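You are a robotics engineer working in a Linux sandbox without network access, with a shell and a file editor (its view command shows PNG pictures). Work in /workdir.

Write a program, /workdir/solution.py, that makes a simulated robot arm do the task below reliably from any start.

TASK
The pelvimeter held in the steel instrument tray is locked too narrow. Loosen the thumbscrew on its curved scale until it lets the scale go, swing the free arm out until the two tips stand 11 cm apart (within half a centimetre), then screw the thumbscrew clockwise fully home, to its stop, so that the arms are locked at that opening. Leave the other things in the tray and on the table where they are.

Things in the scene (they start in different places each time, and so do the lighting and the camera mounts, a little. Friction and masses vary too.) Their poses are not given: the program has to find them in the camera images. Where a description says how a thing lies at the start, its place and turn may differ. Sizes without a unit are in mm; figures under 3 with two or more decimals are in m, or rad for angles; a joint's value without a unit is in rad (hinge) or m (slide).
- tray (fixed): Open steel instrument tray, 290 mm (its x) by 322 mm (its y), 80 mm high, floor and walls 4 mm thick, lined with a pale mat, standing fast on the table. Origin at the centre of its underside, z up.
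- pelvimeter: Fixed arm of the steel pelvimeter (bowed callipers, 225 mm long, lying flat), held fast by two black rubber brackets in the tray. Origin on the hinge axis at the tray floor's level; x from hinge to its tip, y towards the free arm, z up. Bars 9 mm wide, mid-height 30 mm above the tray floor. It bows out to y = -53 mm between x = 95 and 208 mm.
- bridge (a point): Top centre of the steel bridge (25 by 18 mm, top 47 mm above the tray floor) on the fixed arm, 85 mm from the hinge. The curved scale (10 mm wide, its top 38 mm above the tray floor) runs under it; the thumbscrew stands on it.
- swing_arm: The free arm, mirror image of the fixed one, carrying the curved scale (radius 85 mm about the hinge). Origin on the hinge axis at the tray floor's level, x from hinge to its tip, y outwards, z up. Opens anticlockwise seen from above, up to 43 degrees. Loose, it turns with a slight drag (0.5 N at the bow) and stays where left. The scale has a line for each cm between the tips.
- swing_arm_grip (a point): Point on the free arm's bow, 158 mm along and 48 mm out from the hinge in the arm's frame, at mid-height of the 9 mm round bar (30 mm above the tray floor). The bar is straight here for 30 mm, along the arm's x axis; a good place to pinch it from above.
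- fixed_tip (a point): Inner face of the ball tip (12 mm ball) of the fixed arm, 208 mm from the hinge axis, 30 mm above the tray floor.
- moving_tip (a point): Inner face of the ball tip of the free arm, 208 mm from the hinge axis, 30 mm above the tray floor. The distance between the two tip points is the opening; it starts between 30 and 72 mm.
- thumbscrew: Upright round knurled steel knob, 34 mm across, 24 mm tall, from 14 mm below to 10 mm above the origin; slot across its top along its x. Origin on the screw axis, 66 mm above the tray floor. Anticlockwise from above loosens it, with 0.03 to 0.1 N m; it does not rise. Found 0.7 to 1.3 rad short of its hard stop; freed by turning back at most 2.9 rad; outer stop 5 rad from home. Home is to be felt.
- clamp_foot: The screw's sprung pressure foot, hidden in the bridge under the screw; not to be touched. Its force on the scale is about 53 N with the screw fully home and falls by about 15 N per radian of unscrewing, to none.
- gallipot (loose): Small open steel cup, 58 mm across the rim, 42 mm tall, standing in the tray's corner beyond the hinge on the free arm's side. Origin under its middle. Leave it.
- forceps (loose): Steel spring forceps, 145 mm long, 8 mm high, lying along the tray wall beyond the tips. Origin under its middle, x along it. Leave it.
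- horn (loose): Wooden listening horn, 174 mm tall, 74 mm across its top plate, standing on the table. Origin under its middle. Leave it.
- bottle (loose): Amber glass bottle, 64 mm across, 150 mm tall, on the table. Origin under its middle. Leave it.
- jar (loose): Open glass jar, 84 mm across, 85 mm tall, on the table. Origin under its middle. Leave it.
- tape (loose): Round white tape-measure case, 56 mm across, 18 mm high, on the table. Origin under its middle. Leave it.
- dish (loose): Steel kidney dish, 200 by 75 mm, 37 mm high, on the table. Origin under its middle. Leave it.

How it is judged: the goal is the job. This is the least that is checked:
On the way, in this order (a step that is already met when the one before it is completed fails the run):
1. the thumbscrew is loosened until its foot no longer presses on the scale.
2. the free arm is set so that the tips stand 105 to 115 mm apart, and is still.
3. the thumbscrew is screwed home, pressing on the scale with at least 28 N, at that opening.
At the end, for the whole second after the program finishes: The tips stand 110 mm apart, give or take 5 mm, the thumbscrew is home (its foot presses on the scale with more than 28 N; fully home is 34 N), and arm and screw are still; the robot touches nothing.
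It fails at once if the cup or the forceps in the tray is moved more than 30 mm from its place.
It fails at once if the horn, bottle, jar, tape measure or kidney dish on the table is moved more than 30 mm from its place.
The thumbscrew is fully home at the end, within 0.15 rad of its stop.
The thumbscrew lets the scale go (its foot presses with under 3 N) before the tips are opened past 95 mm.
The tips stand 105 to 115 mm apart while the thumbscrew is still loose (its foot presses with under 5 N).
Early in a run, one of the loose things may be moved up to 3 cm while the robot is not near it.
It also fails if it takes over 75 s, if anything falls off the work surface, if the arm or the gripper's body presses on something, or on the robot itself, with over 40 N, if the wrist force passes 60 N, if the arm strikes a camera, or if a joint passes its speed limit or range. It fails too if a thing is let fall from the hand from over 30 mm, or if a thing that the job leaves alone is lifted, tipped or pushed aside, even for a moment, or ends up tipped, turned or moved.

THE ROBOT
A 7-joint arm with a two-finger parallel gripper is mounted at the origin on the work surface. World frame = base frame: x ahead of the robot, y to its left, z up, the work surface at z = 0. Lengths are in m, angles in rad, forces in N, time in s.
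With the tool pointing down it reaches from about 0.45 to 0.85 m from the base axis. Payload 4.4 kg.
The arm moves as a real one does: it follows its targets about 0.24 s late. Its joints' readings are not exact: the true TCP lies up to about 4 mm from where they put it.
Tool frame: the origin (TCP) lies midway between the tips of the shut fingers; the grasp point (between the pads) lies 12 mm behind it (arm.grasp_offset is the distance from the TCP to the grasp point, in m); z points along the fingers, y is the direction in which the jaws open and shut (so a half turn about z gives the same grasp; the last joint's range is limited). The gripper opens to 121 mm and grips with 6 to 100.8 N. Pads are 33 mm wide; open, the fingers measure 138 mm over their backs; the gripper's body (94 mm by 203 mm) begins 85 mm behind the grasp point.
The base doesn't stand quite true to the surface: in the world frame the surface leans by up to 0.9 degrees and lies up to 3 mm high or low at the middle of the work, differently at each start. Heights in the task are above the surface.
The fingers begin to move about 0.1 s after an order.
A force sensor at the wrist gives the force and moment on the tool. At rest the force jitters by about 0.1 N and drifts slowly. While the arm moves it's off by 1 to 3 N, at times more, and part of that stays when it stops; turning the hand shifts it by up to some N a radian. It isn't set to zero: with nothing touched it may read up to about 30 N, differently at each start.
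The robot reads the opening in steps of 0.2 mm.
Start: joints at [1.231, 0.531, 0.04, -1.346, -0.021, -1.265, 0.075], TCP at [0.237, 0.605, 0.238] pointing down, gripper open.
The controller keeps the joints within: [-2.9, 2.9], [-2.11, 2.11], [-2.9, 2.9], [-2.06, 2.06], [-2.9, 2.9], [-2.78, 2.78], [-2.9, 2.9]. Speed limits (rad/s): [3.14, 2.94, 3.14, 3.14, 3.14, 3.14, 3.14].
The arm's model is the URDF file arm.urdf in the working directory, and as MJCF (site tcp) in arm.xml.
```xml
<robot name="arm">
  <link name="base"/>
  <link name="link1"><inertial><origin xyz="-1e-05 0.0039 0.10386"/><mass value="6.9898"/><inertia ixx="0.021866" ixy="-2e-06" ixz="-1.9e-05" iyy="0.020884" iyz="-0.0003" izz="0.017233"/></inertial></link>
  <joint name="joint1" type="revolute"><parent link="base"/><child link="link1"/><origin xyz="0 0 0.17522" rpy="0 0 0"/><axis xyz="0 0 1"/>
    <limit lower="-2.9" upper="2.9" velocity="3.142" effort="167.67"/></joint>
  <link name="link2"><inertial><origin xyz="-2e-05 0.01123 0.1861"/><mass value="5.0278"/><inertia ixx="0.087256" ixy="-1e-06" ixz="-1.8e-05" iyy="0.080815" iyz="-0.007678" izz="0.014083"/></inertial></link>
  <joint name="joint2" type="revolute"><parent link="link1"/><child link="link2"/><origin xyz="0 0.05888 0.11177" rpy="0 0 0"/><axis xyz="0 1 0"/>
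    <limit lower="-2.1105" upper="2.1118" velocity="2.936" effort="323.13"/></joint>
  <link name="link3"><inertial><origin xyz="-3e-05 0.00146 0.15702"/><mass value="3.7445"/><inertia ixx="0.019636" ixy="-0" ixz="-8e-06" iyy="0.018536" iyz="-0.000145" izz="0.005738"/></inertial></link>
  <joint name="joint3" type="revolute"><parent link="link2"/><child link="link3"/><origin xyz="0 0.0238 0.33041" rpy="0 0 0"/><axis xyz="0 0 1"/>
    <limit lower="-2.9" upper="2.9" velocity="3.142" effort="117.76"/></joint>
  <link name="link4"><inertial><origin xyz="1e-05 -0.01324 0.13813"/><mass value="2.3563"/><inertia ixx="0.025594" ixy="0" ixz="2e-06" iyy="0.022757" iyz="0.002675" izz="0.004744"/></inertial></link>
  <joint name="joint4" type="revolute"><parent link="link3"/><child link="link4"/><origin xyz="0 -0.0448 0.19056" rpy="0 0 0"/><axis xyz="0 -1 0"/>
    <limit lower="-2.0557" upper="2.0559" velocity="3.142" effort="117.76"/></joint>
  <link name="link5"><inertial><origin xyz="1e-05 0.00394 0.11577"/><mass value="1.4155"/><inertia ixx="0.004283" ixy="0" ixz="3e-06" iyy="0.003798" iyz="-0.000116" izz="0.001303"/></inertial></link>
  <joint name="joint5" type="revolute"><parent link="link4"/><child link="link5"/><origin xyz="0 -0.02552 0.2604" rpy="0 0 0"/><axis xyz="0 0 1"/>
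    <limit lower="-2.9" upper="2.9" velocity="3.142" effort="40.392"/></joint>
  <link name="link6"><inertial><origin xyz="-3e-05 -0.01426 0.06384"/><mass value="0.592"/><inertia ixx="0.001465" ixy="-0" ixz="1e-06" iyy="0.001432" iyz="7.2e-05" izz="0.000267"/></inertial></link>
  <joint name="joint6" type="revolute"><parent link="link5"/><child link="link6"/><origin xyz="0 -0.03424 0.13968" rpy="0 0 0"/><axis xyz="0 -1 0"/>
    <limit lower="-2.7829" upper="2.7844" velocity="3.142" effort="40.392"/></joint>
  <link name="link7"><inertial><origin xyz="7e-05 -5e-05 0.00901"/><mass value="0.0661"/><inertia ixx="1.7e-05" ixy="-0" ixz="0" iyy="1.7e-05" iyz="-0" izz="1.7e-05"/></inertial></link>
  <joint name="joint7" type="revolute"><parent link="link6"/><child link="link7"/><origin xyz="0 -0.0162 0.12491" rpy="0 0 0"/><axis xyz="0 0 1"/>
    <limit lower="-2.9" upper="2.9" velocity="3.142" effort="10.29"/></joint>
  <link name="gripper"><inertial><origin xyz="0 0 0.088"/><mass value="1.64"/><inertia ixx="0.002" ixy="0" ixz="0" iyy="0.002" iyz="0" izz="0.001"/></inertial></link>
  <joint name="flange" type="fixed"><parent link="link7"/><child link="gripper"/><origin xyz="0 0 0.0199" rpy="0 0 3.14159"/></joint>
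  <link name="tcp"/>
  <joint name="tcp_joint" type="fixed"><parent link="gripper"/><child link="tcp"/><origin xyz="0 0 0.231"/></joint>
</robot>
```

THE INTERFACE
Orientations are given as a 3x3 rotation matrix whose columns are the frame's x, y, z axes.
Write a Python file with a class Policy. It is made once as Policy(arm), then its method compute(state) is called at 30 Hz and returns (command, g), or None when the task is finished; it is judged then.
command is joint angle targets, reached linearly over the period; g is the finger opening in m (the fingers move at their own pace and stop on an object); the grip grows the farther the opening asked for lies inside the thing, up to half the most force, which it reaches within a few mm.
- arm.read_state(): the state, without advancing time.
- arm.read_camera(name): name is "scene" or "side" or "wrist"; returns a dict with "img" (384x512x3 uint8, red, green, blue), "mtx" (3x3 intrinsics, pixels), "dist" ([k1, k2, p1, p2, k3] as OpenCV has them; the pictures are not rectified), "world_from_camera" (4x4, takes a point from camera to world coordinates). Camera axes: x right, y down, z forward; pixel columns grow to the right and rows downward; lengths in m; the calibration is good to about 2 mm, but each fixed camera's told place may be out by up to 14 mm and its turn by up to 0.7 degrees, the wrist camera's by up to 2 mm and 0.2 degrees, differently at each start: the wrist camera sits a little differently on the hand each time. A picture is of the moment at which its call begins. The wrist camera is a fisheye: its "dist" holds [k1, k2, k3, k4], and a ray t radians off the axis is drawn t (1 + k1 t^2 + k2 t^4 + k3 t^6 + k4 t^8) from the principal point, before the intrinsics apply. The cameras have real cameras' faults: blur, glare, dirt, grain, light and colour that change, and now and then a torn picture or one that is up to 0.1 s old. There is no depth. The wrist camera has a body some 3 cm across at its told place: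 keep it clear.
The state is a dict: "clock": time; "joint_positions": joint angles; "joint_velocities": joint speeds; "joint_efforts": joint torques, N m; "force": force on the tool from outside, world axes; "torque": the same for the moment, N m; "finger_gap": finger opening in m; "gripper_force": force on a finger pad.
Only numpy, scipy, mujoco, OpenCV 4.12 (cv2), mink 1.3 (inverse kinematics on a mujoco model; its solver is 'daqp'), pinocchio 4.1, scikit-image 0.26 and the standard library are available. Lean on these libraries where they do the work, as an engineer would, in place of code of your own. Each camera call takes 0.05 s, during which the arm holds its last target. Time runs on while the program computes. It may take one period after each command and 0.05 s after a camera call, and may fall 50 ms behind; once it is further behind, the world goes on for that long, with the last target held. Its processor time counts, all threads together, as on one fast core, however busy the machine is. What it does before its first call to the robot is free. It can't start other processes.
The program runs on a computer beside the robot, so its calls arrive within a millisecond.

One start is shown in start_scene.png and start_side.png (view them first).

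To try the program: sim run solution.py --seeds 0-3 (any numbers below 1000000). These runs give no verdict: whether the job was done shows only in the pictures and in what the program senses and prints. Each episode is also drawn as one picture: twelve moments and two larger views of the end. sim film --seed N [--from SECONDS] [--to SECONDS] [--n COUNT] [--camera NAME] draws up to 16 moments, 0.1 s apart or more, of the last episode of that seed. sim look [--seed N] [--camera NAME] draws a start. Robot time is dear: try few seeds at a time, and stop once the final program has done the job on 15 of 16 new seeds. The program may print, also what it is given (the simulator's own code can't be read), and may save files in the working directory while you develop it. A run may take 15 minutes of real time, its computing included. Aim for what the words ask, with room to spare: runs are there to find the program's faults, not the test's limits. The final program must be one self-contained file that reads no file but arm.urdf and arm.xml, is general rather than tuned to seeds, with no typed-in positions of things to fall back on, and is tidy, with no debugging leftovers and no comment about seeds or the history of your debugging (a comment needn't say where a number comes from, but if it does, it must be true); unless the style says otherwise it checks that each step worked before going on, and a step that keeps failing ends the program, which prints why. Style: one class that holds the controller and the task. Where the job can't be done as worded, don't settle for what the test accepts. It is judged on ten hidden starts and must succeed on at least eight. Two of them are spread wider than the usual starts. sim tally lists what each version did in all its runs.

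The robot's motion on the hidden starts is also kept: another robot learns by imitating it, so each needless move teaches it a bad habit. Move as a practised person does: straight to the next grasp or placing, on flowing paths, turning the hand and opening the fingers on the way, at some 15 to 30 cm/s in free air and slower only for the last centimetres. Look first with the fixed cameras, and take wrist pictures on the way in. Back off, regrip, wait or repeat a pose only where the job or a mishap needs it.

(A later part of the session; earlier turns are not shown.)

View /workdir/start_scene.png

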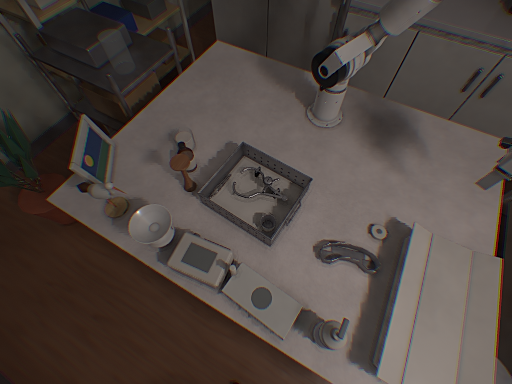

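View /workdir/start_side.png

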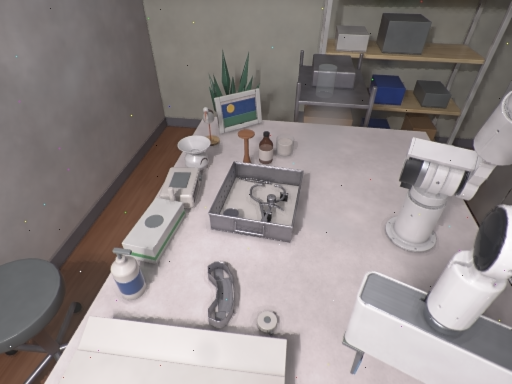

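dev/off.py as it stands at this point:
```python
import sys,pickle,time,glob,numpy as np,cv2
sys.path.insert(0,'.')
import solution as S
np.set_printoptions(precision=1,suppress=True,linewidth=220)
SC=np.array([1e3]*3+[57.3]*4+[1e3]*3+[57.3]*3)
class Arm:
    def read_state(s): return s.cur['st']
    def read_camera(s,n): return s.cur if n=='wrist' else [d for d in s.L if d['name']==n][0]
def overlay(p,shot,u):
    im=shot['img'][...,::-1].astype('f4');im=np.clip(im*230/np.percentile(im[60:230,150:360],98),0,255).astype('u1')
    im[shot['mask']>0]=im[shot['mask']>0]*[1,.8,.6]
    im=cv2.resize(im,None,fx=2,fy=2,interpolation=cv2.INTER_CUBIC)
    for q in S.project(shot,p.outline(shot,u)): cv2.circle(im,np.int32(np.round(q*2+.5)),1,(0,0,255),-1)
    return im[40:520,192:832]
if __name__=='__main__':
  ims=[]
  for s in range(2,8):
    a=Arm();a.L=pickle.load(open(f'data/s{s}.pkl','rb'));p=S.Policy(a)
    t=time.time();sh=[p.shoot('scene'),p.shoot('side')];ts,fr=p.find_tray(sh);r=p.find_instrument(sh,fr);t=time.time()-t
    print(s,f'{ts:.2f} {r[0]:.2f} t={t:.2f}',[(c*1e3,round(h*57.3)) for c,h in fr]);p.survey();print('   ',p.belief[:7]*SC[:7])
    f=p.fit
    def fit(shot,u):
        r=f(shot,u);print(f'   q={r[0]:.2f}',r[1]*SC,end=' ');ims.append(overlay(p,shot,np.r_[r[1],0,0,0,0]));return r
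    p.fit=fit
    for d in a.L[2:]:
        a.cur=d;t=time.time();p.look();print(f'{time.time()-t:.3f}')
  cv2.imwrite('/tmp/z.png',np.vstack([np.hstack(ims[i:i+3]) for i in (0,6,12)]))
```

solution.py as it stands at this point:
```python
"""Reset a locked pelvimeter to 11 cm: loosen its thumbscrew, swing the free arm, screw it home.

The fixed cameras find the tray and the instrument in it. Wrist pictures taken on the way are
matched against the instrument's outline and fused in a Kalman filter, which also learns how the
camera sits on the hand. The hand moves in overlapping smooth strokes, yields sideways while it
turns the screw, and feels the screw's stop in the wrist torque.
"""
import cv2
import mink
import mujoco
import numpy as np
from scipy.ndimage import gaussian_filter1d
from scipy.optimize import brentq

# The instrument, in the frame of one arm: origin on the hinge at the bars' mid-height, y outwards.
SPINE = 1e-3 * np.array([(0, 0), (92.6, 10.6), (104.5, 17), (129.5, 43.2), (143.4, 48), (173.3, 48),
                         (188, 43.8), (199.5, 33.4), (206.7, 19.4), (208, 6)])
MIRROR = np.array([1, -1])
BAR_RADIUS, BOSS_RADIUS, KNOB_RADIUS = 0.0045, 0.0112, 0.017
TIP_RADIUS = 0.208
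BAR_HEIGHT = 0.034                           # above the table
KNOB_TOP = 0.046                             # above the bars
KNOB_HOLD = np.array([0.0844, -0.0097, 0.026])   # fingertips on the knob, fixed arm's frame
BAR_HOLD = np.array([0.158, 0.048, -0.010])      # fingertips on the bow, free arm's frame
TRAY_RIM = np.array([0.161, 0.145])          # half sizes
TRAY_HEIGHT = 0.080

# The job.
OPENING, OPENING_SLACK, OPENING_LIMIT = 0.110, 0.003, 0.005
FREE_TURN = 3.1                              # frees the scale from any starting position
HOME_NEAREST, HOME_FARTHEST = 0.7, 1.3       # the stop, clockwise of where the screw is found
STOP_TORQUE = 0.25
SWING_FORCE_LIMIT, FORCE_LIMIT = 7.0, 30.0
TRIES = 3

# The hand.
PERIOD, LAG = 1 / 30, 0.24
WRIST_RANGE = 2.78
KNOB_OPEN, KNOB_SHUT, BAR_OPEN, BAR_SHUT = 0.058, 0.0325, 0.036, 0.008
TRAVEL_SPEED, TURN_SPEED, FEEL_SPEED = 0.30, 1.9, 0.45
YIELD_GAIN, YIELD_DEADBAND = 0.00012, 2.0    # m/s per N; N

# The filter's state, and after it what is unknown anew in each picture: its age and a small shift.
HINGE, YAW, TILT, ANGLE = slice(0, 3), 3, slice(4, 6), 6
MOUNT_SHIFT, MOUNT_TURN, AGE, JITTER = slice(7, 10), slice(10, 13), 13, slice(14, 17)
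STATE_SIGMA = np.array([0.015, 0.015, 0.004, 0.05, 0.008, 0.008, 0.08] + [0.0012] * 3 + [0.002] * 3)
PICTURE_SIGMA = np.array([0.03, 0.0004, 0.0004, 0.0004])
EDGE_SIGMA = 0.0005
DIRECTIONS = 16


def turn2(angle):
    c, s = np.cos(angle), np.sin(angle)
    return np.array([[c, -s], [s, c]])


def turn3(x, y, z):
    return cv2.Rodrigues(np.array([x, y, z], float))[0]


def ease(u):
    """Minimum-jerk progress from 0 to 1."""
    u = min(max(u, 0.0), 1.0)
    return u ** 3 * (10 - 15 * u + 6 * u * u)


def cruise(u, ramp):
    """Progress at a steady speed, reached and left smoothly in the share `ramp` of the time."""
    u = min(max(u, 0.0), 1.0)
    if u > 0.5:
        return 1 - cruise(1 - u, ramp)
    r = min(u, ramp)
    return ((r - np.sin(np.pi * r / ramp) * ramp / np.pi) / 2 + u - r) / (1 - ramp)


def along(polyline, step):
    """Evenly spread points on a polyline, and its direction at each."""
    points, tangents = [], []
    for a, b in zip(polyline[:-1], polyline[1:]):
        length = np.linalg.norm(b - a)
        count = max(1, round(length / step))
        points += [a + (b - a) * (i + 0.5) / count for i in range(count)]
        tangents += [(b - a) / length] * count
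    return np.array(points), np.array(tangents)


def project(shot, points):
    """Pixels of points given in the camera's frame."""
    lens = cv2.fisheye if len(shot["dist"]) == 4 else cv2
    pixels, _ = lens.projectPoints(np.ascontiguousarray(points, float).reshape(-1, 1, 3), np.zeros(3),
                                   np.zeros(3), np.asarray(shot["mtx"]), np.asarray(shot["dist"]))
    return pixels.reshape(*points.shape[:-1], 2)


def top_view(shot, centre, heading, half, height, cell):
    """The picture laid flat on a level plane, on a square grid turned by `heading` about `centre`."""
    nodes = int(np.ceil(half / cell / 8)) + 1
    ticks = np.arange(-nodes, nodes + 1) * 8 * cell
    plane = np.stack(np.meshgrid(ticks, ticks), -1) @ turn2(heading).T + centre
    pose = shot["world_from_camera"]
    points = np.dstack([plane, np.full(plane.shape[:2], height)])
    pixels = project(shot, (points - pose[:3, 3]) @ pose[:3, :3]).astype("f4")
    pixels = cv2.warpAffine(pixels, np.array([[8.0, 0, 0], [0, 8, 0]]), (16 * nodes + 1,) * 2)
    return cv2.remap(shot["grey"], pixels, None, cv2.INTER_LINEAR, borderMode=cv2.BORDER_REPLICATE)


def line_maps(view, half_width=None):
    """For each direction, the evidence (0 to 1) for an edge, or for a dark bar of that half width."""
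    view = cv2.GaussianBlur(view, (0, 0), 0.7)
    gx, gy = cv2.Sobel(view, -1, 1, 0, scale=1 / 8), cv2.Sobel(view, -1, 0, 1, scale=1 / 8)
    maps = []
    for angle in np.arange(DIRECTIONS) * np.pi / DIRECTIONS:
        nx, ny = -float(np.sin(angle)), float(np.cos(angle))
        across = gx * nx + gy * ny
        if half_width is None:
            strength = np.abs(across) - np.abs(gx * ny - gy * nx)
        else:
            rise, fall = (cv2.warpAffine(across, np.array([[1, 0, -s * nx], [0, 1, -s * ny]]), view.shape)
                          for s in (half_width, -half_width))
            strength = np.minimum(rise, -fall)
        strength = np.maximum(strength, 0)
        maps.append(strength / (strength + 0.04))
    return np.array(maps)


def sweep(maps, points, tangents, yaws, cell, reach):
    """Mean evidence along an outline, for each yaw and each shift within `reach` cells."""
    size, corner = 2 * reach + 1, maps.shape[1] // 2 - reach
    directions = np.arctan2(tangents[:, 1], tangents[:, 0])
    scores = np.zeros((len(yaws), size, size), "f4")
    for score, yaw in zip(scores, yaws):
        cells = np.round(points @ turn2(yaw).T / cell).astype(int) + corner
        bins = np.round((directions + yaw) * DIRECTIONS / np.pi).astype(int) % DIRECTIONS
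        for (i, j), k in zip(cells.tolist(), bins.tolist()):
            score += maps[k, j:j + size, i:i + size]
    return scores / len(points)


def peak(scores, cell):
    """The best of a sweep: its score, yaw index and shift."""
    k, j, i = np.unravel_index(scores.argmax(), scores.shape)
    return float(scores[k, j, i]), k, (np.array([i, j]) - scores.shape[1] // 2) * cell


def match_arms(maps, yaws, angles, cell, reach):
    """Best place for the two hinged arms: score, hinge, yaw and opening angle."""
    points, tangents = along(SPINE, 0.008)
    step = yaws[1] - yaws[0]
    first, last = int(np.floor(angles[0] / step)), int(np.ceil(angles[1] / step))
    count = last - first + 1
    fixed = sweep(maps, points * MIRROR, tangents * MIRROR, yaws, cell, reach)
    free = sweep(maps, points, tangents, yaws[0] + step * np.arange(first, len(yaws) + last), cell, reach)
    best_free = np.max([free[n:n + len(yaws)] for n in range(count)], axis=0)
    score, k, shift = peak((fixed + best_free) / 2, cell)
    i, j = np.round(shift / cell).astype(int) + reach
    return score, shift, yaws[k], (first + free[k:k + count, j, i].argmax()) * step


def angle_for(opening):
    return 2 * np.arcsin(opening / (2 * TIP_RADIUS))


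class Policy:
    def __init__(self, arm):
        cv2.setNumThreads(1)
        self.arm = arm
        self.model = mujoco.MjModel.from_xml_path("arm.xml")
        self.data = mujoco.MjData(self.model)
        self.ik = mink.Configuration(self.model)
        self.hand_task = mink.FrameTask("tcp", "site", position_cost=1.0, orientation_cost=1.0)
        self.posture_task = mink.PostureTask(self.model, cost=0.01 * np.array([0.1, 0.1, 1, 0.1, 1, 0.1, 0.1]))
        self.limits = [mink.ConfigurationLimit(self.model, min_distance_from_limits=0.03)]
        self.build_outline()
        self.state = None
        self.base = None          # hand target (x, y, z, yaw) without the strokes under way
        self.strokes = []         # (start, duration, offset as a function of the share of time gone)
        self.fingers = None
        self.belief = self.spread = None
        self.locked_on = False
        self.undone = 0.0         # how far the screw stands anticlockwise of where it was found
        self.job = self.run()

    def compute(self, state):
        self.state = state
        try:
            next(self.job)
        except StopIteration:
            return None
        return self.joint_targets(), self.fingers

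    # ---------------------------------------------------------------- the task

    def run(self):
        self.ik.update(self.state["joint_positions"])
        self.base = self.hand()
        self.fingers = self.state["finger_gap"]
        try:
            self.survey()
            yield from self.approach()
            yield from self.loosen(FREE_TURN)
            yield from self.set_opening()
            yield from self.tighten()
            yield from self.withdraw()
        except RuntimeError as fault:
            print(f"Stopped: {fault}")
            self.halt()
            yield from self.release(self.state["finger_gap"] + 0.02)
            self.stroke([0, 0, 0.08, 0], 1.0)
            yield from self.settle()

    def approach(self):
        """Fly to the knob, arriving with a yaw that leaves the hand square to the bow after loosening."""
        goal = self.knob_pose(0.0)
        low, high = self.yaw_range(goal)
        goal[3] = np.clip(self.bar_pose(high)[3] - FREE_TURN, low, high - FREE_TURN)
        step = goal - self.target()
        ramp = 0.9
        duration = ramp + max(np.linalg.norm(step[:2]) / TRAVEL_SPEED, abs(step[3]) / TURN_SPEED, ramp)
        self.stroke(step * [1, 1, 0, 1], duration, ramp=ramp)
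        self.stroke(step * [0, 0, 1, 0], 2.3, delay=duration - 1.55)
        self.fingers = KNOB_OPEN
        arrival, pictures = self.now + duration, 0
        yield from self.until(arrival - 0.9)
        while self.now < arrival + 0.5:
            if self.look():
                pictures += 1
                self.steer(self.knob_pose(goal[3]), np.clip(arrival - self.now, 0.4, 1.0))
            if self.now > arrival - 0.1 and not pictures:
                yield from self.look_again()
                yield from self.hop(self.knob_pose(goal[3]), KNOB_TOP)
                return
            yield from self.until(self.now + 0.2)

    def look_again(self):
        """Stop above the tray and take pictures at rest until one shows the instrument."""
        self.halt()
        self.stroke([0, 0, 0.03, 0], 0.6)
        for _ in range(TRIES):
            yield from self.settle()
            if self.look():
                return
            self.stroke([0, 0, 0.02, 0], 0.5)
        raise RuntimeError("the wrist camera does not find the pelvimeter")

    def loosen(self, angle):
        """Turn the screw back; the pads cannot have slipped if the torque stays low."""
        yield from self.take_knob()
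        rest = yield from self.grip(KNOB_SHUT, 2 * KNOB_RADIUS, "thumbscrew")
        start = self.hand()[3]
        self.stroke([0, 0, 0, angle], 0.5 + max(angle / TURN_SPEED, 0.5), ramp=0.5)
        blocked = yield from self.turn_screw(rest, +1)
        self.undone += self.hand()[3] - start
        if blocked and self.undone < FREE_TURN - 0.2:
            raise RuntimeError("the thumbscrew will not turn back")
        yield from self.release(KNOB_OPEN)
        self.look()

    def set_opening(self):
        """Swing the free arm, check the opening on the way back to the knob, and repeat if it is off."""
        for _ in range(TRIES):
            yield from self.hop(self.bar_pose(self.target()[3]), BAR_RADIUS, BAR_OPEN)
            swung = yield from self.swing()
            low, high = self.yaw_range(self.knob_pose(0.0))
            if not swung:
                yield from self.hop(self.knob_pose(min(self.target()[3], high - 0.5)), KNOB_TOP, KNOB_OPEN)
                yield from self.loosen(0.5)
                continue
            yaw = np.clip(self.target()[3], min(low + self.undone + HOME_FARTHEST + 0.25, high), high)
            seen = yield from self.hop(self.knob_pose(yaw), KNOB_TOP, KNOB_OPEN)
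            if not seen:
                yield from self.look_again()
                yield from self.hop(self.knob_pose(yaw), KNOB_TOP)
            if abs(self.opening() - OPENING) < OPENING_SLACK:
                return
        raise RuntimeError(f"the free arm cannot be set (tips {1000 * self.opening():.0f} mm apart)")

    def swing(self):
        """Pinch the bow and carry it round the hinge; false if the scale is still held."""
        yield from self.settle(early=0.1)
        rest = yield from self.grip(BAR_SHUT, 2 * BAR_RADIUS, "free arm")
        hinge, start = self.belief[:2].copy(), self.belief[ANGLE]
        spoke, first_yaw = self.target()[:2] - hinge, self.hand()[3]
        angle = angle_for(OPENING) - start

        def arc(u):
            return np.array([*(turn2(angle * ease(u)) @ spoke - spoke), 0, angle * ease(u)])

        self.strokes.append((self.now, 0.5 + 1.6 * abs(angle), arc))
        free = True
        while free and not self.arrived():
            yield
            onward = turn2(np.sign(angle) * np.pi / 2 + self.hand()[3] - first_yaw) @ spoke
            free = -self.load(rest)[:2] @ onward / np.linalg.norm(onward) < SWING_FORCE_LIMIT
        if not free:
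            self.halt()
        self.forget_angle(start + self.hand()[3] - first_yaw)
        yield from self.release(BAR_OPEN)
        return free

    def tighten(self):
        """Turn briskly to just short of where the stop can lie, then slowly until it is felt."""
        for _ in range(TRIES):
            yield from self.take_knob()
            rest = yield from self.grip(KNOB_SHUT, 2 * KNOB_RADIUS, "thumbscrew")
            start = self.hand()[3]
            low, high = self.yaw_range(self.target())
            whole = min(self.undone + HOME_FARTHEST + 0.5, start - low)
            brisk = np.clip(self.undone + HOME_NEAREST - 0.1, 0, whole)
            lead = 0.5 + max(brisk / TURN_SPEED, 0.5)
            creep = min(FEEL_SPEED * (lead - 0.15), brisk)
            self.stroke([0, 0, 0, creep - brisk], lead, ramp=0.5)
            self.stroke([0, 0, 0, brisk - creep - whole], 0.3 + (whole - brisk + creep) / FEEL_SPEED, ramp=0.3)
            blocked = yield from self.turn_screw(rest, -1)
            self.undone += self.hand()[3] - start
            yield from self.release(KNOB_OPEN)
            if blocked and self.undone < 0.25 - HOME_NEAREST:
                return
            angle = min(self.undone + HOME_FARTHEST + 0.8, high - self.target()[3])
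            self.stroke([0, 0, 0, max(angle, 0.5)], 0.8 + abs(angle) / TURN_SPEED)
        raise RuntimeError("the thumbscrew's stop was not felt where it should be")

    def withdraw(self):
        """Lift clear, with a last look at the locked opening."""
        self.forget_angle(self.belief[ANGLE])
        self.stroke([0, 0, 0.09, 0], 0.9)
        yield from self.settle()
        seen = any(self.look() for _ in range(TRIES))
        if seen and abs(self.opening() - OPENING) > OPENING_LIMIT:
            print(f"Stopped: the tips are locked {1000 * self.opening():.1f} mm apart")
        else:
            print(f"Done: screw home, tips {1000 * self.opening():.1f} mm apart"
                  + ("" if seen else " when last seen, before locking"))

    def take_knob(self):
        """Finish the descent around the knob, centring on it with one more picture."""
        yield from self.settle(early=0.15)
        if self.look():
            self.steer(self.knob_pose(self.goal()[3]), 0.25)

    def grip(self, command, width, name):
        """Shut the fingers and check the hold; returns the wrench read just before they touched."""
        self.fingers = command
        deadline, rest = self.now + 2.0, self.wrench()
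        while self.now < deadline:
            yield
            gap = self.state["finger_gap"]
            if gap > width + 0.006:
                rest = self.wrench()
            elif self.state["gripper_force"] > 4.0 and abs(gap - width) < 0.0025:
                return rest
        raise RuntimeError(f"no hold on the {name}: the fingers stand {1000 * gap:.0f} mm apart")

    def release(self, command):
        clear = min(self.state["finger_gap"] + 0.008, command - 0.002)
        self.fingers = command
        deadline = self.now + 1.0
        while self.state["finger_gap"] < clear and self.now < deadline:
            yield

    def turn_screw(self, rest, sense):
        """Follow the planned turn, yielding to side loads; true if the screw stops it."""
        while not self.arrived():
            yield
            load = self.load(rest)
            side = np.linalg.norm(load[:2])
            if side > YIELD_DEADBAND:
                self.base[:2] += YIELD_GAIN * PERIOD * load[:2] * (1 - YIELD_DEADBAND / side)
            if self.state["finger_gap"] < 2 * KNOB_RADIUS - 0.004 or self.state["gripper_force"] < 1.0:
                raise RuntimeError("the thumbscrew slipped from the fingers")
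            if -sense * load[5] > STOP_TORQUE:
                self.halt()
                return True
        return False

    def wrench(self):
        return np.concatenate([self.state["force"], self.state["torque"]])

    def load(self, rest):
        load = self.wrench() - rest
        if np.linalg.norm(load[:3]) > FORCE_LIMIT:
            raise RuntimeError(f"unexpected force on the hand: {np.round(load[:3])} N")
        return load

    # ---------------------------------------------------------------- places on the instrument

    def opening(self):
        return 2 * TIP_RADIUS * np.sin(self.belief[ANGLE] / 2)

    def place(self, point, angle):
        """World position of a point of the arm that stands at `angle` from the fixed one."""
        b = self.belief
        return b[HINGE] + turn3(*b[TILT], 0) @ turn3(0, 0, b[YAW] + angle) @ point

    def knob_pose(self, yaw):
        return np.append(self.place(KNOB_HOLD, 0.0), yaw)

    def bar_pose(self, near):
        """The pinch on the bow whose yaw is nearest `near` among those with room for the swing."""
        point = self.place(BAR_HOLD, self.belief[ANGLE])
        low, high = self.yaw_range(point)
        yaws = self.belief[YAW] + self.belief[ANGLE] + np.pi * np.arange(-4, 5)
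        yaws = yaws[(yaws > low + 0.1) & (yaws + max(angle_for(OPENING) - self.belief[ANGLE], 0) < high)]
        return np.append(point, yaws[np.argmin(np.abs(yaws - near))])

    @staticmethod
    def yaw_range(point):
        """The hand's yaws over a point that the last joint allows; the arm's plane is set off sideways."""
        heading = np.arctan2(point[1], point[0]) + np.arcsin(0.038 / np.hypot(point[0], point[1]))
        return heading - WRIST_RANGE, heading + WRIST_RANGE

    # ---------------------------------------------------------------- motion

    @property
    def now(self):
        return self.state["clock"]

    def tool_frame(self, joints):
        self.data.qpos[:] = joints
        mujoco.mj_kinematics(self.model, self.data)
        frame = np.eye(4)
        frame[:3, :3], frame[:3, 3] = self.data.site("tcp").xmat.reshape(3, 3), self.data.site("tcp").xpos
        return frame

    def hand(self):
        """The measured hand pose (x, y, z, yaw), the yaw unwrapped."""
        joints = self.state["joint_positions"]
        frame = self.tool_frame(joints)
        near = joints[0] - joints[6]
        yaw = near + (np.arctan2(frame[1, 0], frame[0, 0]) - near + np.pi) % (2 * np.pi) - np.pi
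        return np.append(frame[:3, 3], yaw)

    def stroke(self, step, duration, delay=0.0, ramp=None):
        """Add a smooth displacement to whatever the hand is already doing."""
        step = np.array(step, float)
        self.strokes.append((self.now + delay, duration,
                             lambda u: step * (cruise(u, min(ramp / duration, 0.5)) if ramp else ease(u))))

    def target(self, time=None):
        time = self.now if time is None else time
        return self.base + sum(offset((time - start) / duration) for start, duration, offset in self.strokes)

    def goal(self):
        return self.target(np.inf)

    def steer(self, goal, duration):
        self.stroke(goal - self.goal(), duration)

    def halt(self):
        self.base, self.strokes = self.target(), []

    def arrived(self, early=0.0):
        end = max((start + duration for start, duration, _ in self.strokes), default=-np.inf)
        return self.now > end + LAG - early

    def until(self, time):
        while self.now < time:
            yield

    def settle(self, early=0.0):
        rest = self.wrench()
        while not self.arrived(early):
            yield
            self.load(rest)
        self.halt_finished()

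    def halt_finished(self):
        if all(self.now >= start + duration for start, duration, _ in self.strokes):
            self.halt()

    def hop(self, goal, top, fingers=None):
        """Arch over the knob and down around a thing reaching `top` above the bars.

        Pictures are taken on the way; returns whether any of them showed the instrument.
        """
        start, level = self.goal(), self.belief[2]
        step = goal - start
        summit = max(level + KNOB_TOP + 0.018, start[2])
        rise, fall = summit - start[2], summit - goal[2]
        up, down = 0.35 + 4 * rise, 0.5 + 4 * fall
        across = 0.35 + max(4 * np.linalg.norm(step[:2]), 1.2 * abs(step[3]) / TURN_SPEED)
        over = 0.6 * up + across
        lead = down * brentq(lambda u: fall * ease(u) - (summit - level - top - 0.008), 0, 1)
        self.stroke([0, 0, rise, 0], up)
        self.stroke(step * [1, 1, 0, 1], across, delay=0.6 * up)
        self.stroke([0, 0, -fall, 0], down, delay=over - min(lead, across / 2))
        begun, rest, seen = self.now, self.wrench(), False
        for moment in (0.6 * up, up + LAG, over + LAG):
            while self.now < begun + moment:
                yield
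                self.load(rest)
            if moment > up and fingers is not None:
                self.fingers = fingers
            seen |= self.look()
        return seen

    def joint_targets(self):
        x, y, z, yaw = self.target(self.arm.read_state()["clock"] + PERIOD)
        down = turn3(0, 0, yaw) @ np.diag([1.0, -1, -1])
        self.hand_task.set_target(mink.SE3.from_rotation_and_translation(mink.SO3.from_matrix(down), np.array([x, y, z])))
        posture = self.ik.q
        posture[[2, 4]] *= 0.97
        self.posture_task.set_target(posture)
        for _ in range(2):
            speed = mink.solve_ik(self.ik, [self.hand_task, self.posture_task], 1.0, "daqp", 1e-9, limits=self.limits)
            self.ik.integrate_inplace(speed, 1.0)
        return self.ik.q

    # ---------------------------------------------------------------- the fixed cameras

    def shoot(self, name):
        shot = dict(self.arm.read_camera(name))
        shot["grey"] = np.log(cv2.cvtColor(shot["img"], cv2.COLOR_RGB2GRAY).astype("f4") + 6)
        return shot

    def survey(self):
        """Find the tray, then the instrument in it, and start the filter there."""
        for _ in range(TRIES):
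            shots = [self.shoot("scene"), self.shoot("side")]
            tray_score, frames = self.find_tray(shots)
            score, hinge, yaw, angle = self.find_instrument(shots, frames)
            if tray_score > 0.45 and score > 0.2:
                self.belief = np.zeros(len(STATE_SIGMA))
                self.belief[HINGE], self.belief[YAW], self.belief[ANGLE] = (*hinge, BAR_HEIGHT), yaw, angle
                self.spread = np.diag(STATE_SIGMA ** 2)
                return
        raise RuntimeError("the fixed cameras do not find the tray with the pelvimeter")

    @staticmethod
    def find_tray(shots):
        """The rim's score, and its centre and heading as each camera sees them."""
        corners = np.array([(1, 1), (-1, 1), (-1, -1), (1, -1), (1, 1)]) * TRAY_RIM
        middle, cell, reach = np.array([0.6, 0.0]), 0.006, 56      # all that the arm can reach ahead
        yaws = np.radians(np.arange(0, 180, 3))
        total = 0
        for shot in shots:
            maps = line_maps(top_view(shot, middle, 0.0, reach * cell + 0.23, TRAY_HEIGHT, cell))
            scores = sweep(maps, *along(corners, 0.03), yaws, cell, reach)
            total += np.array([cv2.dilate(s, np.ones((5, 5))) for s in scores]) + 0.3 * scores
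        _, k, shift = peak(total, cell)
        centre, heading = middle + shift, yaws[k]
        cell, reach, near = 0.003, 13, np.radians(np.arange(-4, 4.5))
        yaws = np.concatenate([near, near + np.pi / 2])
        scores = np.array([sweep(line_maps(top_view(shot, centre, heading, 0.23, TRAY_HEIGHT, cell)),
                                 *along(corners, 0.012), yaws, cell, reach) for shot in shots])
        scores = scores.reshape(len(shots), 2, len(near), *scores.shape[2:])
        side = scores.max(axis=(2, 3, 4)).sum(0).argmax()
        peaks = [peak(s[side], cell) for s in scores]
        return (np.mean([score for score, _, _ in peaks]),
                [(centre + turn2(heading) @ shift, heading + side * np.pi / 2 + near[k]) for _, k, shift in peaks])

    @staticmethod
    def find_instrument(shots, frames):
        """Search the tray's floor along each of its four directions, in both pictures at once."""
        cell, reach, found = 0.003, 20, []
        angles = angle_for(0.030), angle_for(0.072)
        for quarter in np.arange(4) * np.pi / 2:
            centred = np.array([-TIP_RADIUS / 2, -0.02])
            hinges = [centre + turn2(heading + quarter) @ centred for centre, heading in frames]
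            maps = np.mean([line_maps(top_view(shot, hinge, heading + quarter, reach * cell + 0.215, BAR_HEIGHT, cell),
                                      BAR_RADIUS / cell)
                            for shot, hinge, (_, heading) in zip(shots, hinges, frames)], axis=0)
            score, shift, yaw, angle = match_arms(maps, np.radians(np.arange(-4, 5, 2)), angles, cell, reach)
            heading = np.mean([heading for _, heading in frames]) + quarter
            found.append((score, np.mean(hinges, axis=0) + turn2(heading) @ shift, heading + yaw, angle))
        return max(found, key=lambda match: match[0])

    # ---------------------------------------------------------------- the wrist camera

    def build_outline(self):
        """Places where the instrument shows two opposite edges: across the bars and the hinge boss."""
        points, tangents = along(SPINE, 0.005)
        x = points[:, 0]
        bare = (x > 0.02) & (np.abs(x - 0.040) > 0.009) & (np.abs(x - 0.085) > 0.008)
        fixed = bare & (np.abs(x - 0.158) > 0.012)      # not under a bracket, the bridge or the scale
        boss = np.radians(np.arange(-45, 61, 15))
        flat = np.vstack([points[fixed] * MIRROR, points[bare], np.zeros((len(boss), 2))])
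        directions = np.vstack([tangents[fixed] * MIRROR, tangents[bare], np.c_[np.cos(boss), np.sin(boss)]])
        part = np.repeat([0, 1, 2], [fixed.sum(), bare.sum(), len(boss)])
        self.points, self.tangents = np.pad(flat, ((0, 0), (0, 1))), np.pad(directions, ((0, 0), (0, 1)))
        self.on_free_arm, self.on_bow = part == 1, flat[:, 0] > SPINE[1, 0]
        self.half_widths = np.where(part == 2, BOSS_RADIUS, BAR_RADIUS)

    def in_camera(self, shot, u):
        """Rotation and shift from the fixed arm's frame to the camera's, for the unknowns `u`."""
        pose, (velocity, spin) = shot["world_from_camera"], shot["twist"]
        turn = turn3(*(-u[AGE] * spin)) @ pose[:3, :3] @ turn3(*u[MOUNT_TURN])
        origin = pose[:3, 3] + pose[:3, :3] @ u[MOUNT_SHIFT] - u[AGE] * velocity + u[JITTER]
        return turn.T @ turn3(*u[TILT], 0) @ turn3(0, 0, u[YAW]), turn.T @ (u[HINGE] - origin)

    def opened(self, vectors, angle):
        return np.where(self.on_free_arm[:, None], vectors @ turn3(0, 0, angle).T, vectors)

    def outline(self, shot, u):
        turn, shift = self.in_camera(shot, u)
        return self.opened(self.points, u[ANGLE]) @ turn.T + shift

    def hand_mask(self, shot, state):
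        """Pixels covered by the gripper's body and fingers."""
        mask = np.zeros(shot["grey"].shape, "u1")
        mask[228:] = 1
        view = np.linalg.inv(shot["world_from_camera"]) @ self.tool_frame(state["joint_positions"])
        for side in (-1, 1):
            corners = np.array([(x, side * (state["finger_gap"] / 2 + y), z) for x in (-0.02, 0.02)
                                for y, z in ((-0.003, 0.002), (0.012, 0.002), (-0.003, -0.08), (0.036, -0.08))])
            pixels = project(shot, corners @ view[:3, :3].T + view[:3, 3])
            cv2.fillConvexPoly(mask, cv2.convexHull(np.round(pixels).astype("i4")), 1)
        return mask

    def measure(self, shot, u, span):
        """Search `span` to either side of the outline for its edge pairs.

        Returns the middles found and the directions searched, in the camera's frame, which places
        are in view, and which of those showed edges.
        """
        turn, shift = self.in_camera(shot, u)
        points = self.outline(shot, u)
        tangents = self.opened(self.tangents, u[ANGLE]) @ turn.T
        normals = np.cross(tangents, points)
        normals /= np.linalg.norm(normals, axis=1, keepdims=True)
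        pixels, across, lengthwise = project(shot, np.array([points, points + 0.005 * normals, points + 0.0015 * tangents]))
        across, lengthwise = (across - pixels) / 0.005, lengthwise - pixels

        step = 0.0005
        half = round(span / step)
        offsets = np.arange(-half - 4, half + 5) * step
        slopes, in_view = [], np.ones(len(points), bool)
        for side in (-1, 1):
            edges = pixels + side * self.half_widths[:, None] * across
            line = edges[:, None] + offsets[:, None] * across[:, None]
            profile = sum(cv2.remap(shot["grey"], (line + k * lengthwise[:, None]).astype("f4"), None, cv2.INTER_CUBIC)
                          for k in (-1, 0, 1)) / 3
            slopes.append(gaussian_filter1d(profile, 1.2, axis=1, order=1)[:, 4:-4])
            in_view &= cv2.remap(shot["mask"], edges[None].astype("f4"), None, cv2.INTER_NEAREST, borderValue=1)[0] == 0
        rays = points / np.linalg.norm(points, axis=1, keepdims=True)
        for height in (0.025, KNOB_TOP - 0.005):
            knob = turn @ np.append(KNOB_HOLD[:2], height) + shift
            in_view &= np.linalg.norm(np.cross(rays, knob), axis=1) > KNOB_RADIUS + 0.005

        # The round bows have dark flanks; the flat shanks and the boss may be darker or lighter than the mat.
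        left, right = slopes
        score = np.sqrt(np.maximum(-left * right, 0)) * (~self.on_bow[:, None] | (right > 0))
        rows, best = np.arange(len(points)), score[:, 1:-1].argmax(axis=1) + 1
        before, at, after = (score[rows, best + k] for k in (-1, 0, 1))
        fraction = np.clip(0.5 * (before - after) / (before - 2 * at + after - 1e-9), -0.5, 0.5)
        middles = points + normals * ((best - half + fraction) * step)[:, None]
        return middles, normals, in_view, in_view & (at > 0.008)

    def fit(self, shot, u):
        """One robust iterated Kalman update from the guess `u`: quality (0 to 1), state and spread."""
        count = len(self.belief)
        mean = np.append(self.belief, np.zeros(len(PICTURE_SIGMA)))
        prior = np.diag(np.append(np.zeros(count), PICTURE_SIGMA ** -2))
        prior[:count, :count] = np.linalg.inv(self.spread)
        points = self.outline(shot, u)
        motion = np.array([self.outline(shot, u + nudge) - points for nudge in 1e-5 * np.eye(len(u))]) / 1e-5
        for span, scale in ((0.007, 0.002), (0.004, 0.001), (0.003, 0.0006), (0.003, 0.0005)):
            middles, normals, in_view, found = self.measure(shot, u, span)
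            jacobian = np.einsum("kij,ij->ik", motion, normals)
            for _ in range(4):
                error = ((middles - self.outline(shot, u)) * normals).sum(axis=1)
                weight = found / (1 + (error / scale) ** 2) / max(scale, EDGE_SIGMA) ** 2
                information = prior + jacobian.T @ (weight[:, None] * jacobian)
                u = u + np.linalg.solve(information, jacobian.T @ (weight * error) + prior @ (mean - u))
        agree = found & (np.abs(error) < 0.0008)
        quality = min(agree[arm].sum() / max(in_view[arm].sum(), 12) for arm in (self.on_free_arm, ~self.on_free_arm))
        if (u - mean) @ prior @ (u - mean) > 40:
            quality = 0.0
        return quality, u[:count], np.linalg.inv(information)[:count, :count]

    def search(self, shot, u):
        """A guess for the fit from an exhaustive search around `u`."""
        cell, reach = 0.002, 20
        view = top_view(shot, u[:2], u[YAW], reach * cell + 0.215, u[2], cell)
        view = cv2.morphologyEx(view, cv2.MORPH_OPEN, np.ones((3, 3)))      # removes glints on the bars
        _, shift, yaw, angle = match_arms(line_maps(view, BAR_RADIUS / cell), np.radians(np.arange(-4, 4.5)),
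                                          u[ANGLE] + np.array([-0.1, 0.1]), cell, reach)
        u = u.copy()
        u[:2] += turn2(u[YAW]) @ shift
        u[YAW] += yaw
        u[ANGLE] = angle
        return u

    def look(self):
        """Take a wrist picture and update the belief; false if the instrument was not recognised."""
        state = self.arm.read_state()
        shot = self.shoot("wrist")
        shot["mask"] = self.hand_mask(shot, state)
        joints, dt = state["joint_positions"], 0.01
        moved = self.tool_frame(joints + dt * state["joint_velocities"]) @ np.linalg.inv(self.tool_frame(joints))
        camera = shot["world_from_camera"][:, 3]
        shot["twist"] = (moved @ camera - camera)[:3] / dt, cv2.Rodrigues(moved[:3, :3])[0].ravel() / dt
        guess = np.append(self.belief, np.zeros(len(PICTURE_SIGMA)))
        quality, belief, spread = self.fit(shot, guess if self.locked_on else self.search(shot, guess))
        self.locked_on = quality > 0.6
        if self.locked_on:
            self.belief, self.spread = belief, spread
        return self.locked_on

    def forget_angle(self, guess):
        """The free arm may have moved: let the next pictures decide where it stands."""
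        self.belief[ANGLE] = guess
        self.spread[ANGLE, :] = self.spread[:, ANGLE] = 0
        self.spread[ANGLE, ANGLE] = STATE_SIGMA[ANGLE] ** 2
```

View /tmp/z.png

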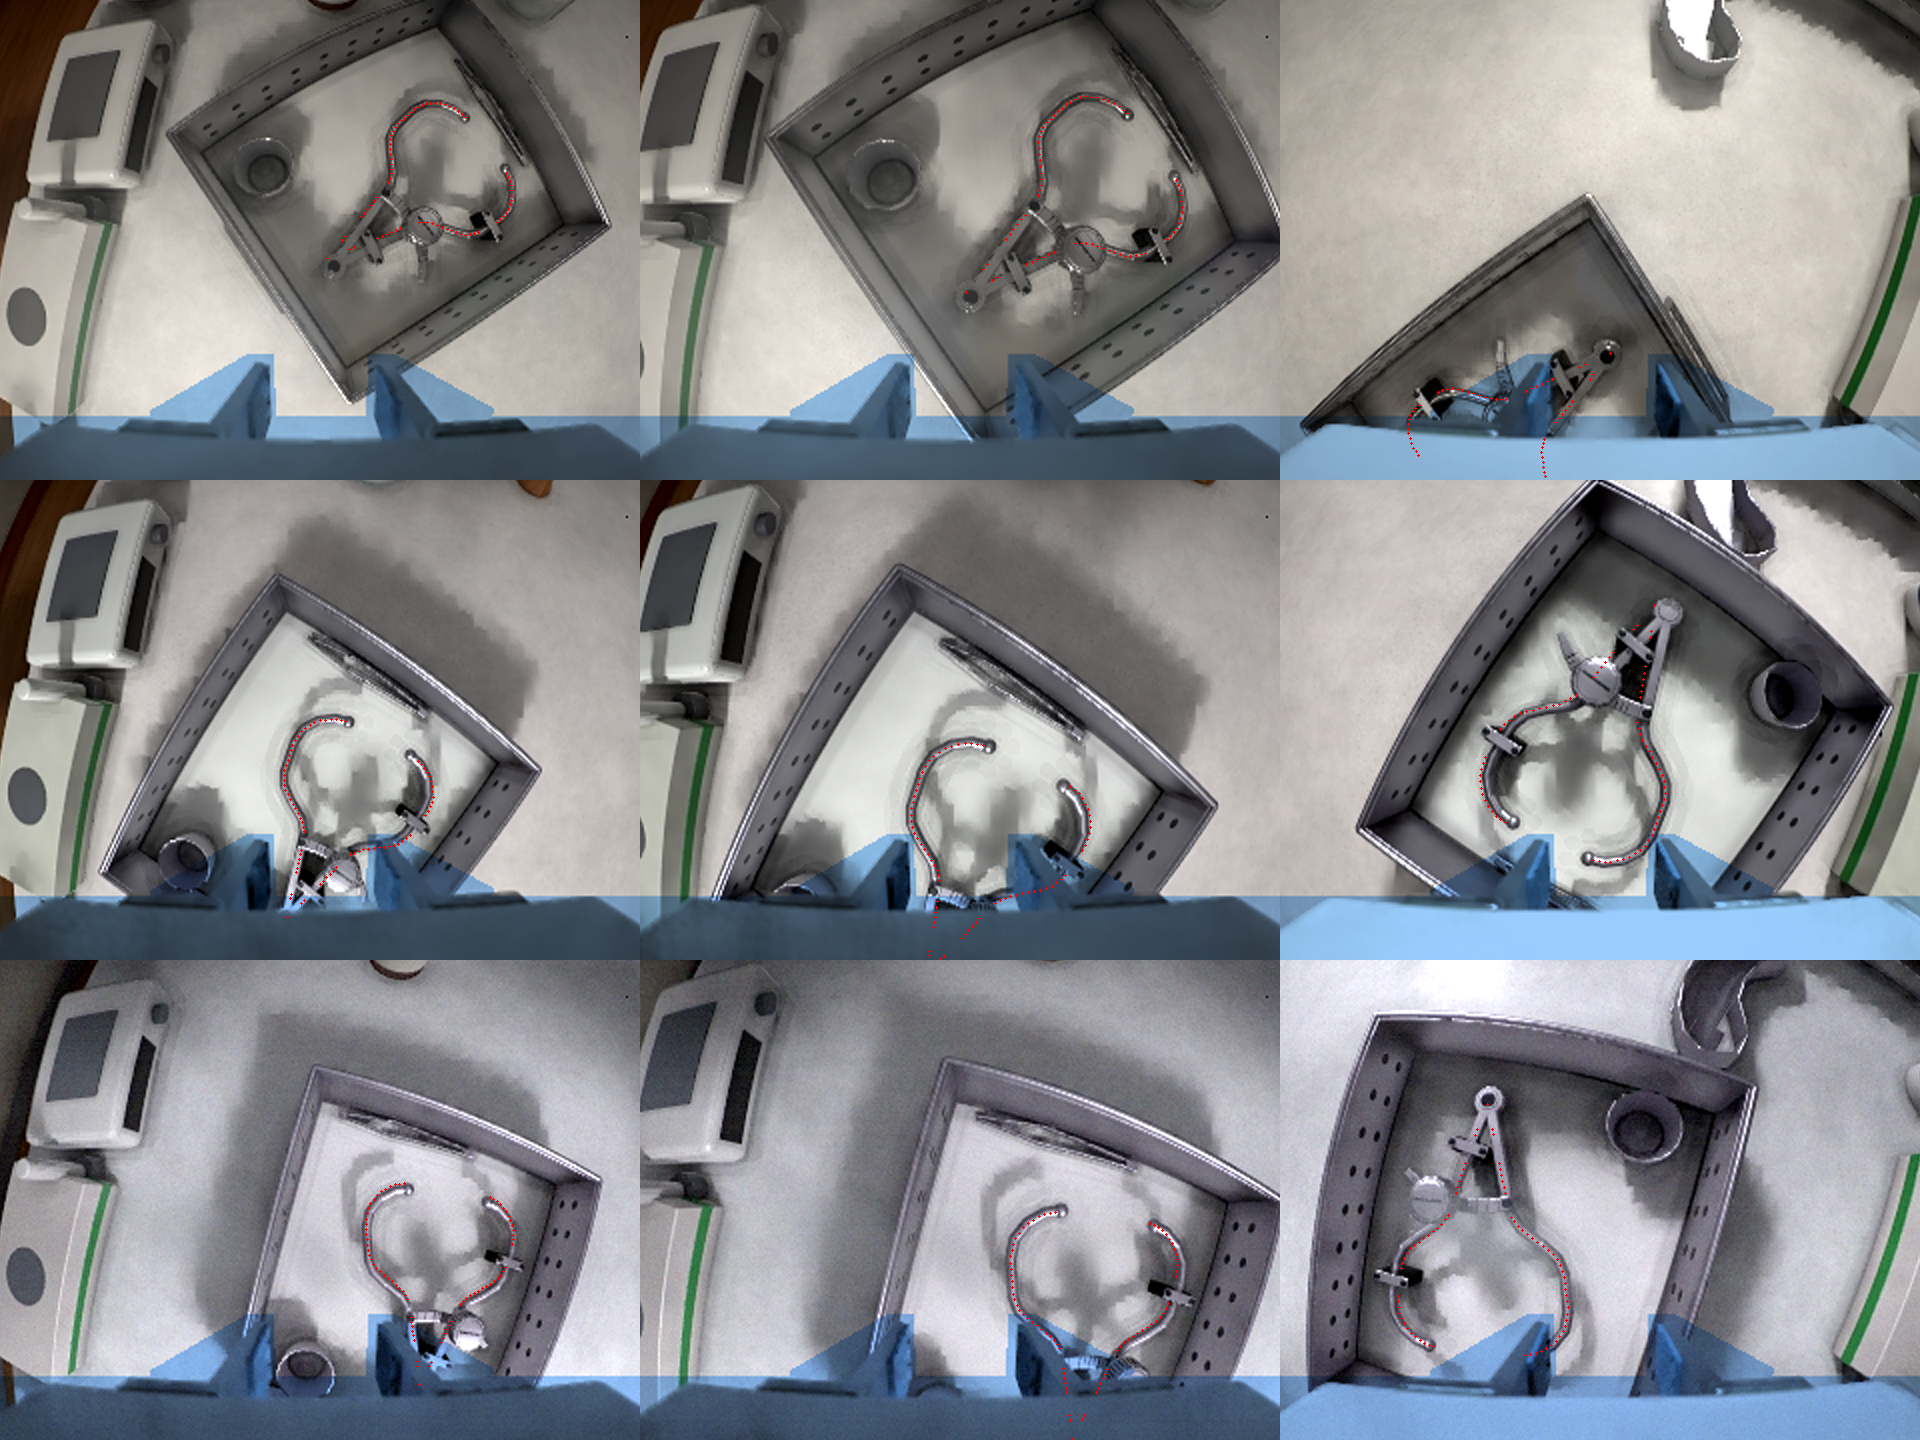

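```bash
cd /workdir; python - <<'E'
s=open('solution.py').read()
a=s.index('def line_maps'); b=s.index('def sweep')
s=s[:a]+'''def evidence(slope):
    """Saturating measure, 0 to 1, of a rise in log brightness per cell, so that glints do not dominate."""
    slope = np.maximum(slope, 0)
    return slope / (slope + 0.04)


def line_maps(view, half_width=None):
    """For each direction, the evidence for an edge or, given a half width, for a dark bar and for any bar."""
    view = cv2.GaussianBlur(view, (0, 0), 0.6)
    gx, gy = cv2.Sobel(view, -1, 1, 0, ksize=1, scale=0.5), cv2.Sobel(view, -1, 0, 1, ksize=1, scale=0.5)
    maps = np.empty((2, DIRECTIONS, *view.shape), "f4")
    for k in range(DIRECTIONS):
        nx, ny = -math.sin(k * np.pi / DIRECTIONS), math.cos(k * np.pi / DIRECTIONS)
        across = gx * nx + gy * ny
        if half_width is None:
            maps[:, k] = evidence(np.abs(across) - np.abs(gx * ny - gy * nx))
        else:
            right, left = (cv2.warpAffine(across, np.array([[1, 0, -s * nx], [0, 1, -s * ny]]), view.shape)
                           for s in (half_width, -half_width))
            maps[0, k] = evidence(np.minimum(right, -left))
            maps[1, k] = evidence(np.minimum(np.abs(right), np.abs(left)))
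    return maps


'''+s[b:]
s=s.replace('import cv2\n','import math\n\nimport cv2\n',1)
s=s.replace('''def sweep(maps, points, tangents, yaws, cell, reach):''','''def sweep(maps, points, tangents, yaws, cell, reach):''')
s=s.replace('maps.shape[1] // 2 - reach','maps.shape[-1] // 2 - reach')
s=s.replace('''    scores = np.zeros((len(yaws), size, size), "f4")
''','''    layers = (points[:, 0] < SPINE[1, 0]).astype(int).tolist()      # only the bows are sure to look dark
    scores = np.zeros((len(yaws), size, size), "f4")
''')
s=s.replace('''        for (i, j), k in zip(cells.tolist(), bins.tolist()):
            score += maps[k, j''','''        for layer, k, (i, j) in zip(layers, bins.tolist(), cells.tolist()):
            score += maps[layer, k, j''')
s=s.replace('''        view = cv2.morphologyEx(view, cv2.MORPH_OPEN, np.ones((3, 3)))      # removes glints on the bars
''','')
s=s.replace("cell, reach = 0.002, 20\n","cell, reach = 0.0015, 24\n")
s=s.replace("score = np.sqrt(np.maximum(-left * right, 0)) * (~self.on_bow[:, None] | (right > 0))",
"""dark, light = (np.sqrt(evidence(-sign * left) * evidence(sign * right)) for sign in (1, -1))
        score = np.where(self.on_bow[:, None], dark, np.maximum(dark, light))""")
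s=s.replace("slopes.append(gaussian_filter1d(profile, 1.2, axis=1, order=1)[:, 4:-4])","slopes.append(3 * gaussian_filter1d(profile, 1.2, axis=1, order=1)[:, 4:-4])")
s=s.replace("at > 0.008","at > 0.3")
s=s.replace("((0.007, 0.002), (0.004, 0.001), (0.003, 0.0006), (0.003, 0.0005))","((0.005, 0.0015), (0.003, 0.001), (0.002, 0.0005))")
s=s.replace("(-0.003, 0.002), (0.012, 0.002), (-0.003, -0.08), (0.036, -0.08)","(-0.002, 0), (0.010, 0), (-0.002, -0.06), (0.024, -0.06)").replace("for x in (-0.02, 0.02)","for x in (-0.018, 0.018)").replace("mask[228:]","mask[230:]")
open('solution.py','w').write(s)
s=open('dev/off.py').read()
s=s.replace("r=f(shot,u);print(","r=f(shot,u);print('  ',u[[0,1,3,6]]*SC[[0,1,3,6]],")
open('dev/off.py','w').write(s)
E
OMP_NUM_THREADS=1 python dev/off.py
```

```text
2 0.55 0.45 t=0.30 [(array([537.5, -66.4]), 49), (array([554.7, -69.8]), 47)]
    [593.7  37.   34.  226.    0.    0.   16. ]
   [583.5  15.6 226.   18. ]    q=0.43 [583.6  16.4  34.5 226.8   0.   -0.1  17.4  -0.1   0.1   0.1  -0.   -0.    0. ] 0.104
   [583.5  15.6 226.   18. ]    q=0.62 [583.8  16.   33.8 226.4   0.   -0.1  17.6  -0.1   0.1   0.   -0.   -0.    0. ] 0.081
   [583.8  16.  226.4  17.6]    q=0.17 [584.2  15.2  34.  226.5   0.    0.1  17.5  -0.3  -0.6  -0.1   0.1   0.    0. ] 0.028
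3 0.72 0.41 t=0.27 [(array([609., -51.]), 90), (array([615., -51.]), 89)]
    [568.9  50.4  34.  271.5   0.    0.    8. ]
   [567.4  48.8 271.5  10. ]    q=0.83 [568.9  49.7  33.3 271.1  -0.   -0.6   9.6  -0.    0.   -0.1  -0.    0.    0. ] 0.104
   [568.9  49.7 271.1   9.6]    q=0.77 [568.4  50.2  33.3 271.1  -0.1  -0.8   9.6  -0.    0.   -0.1  -0.    0.1   0. ] 0.029
   [568.4  50.2 271.1   9.6]    q=0.25 [568.9  51.5  33.3 271.1  -0.1  -0.8   9.6  -0.6   0.9   0.1  -0.1   0.    0. ] 0.028
4 0.64 0.42 t=0.30 [(array([565.9,  88.9]), 71), (array([587.7,  88.1]), 72)]
    [564.3 199.2  34.  255.5   0.    0.   16. ]
   [581.4 199.5 253.5  14. ]    q=0.41 [582.2 198.9  36.7 253.8  -0.   -0.   13.2   0.1  -0.    0.2   0.    0.   -0. ] 0.102
   [586.9 160.8 252.5  12. ]    q=0.46 [583.3 161.4  27.5 252.1   0.2  -0.1  13.7   0.1   0.4  -0.5  -0.    0.   -0. ] 0.078
   [582.1 202.4 253.5  14. ]    q=0.80 [583.4 203.   37.3 251.5  -0.   -0.1  15.   -0.1  -0.1   0.3  -0.   -0.   -0. ] 0.129
5 0.58 0.39 t=0.42 [(array([583.8,  64.8]), 160), (array([557.1,  62.2]), 158)]
    [570.7 161.9  34.  245.    0.    0.   10. ]
   [572.7 162.6 247.   11. ]    q=0.57 [570.3 163.1  35.4 247.7  -0.4  -0.   11.4  -0.   -0.    0.1  -0.   -0.    0. ] 0.102
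   [570.  163.9 247.   12. ]    q=0.56 [569.7 163.3  38.5 248.3  -0.1  -0.1  10.9  -0.   -0.1   0.4   0.    0.    0. ] 0.079
   [573.9 168.7 247.   11. ]    q=0.63 [571.6 169.7  36.  248.   -0.   -0.1  10.9  -0.    0.    0.2  -0.   -0.    0. ] 0.073
6 0.64 0.44 t=0.40 [(array([492.,  54.]), 89), (array([486.,  54.]), 89)]
    [455.9 164.6  34.  271.    0.    0.   18. ]
   [439.6 156.8 275.   20. ]    q=0.48 [442.4 157.1  34.3 274.3   0.   -0.1  19.7  -0.1   0.    0.   -0.   -0.    0. ] 0.101
   [445.6 155.4 272.   19. ]    q=0.48 [444.4 155.1  33.9 272.8  -0.3  -0.1  18.8  -0.1   0.    0.   -0.   -0.    0. ] 0.080
   [448.6 155.5 272.   19. ]    q=0.69 [450.9 158.9  40.9 272.8  -0.2   0.1  17.6   0.   -0.2   0.6   0.    0.    0. ] 0.076
7 0.68 0.41 t=0.42 [(array([570.7, 117.2]), 66), (array([596.6, 108.9]), 67)]
    [593.  222.4  34.  244.5   0.    0.   14. ]
   [593.8 213.7 245.5  14. ]    q=0.58 [593.9 212.2  31.5 244.9   0.   -0.   14.5  -0.    0.1  -0.2  -0.   -0.    0. ] 0.095
   [605.1 181.7 248.5   8. ]    q=0.53 [601.  185.3  27.2 248.9   0.2  -0.1  10.1  -0.    0.4  -0.5  -0.    0.    0. ] 0.080
   [597.  220.4 248.5  11. ]    q=0.97 [595.2 221.6  40.5 247.8  -0.   -0.   11.4  -0.   -0.1   0.6  -0.   -0.    0. ] 0.078
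```

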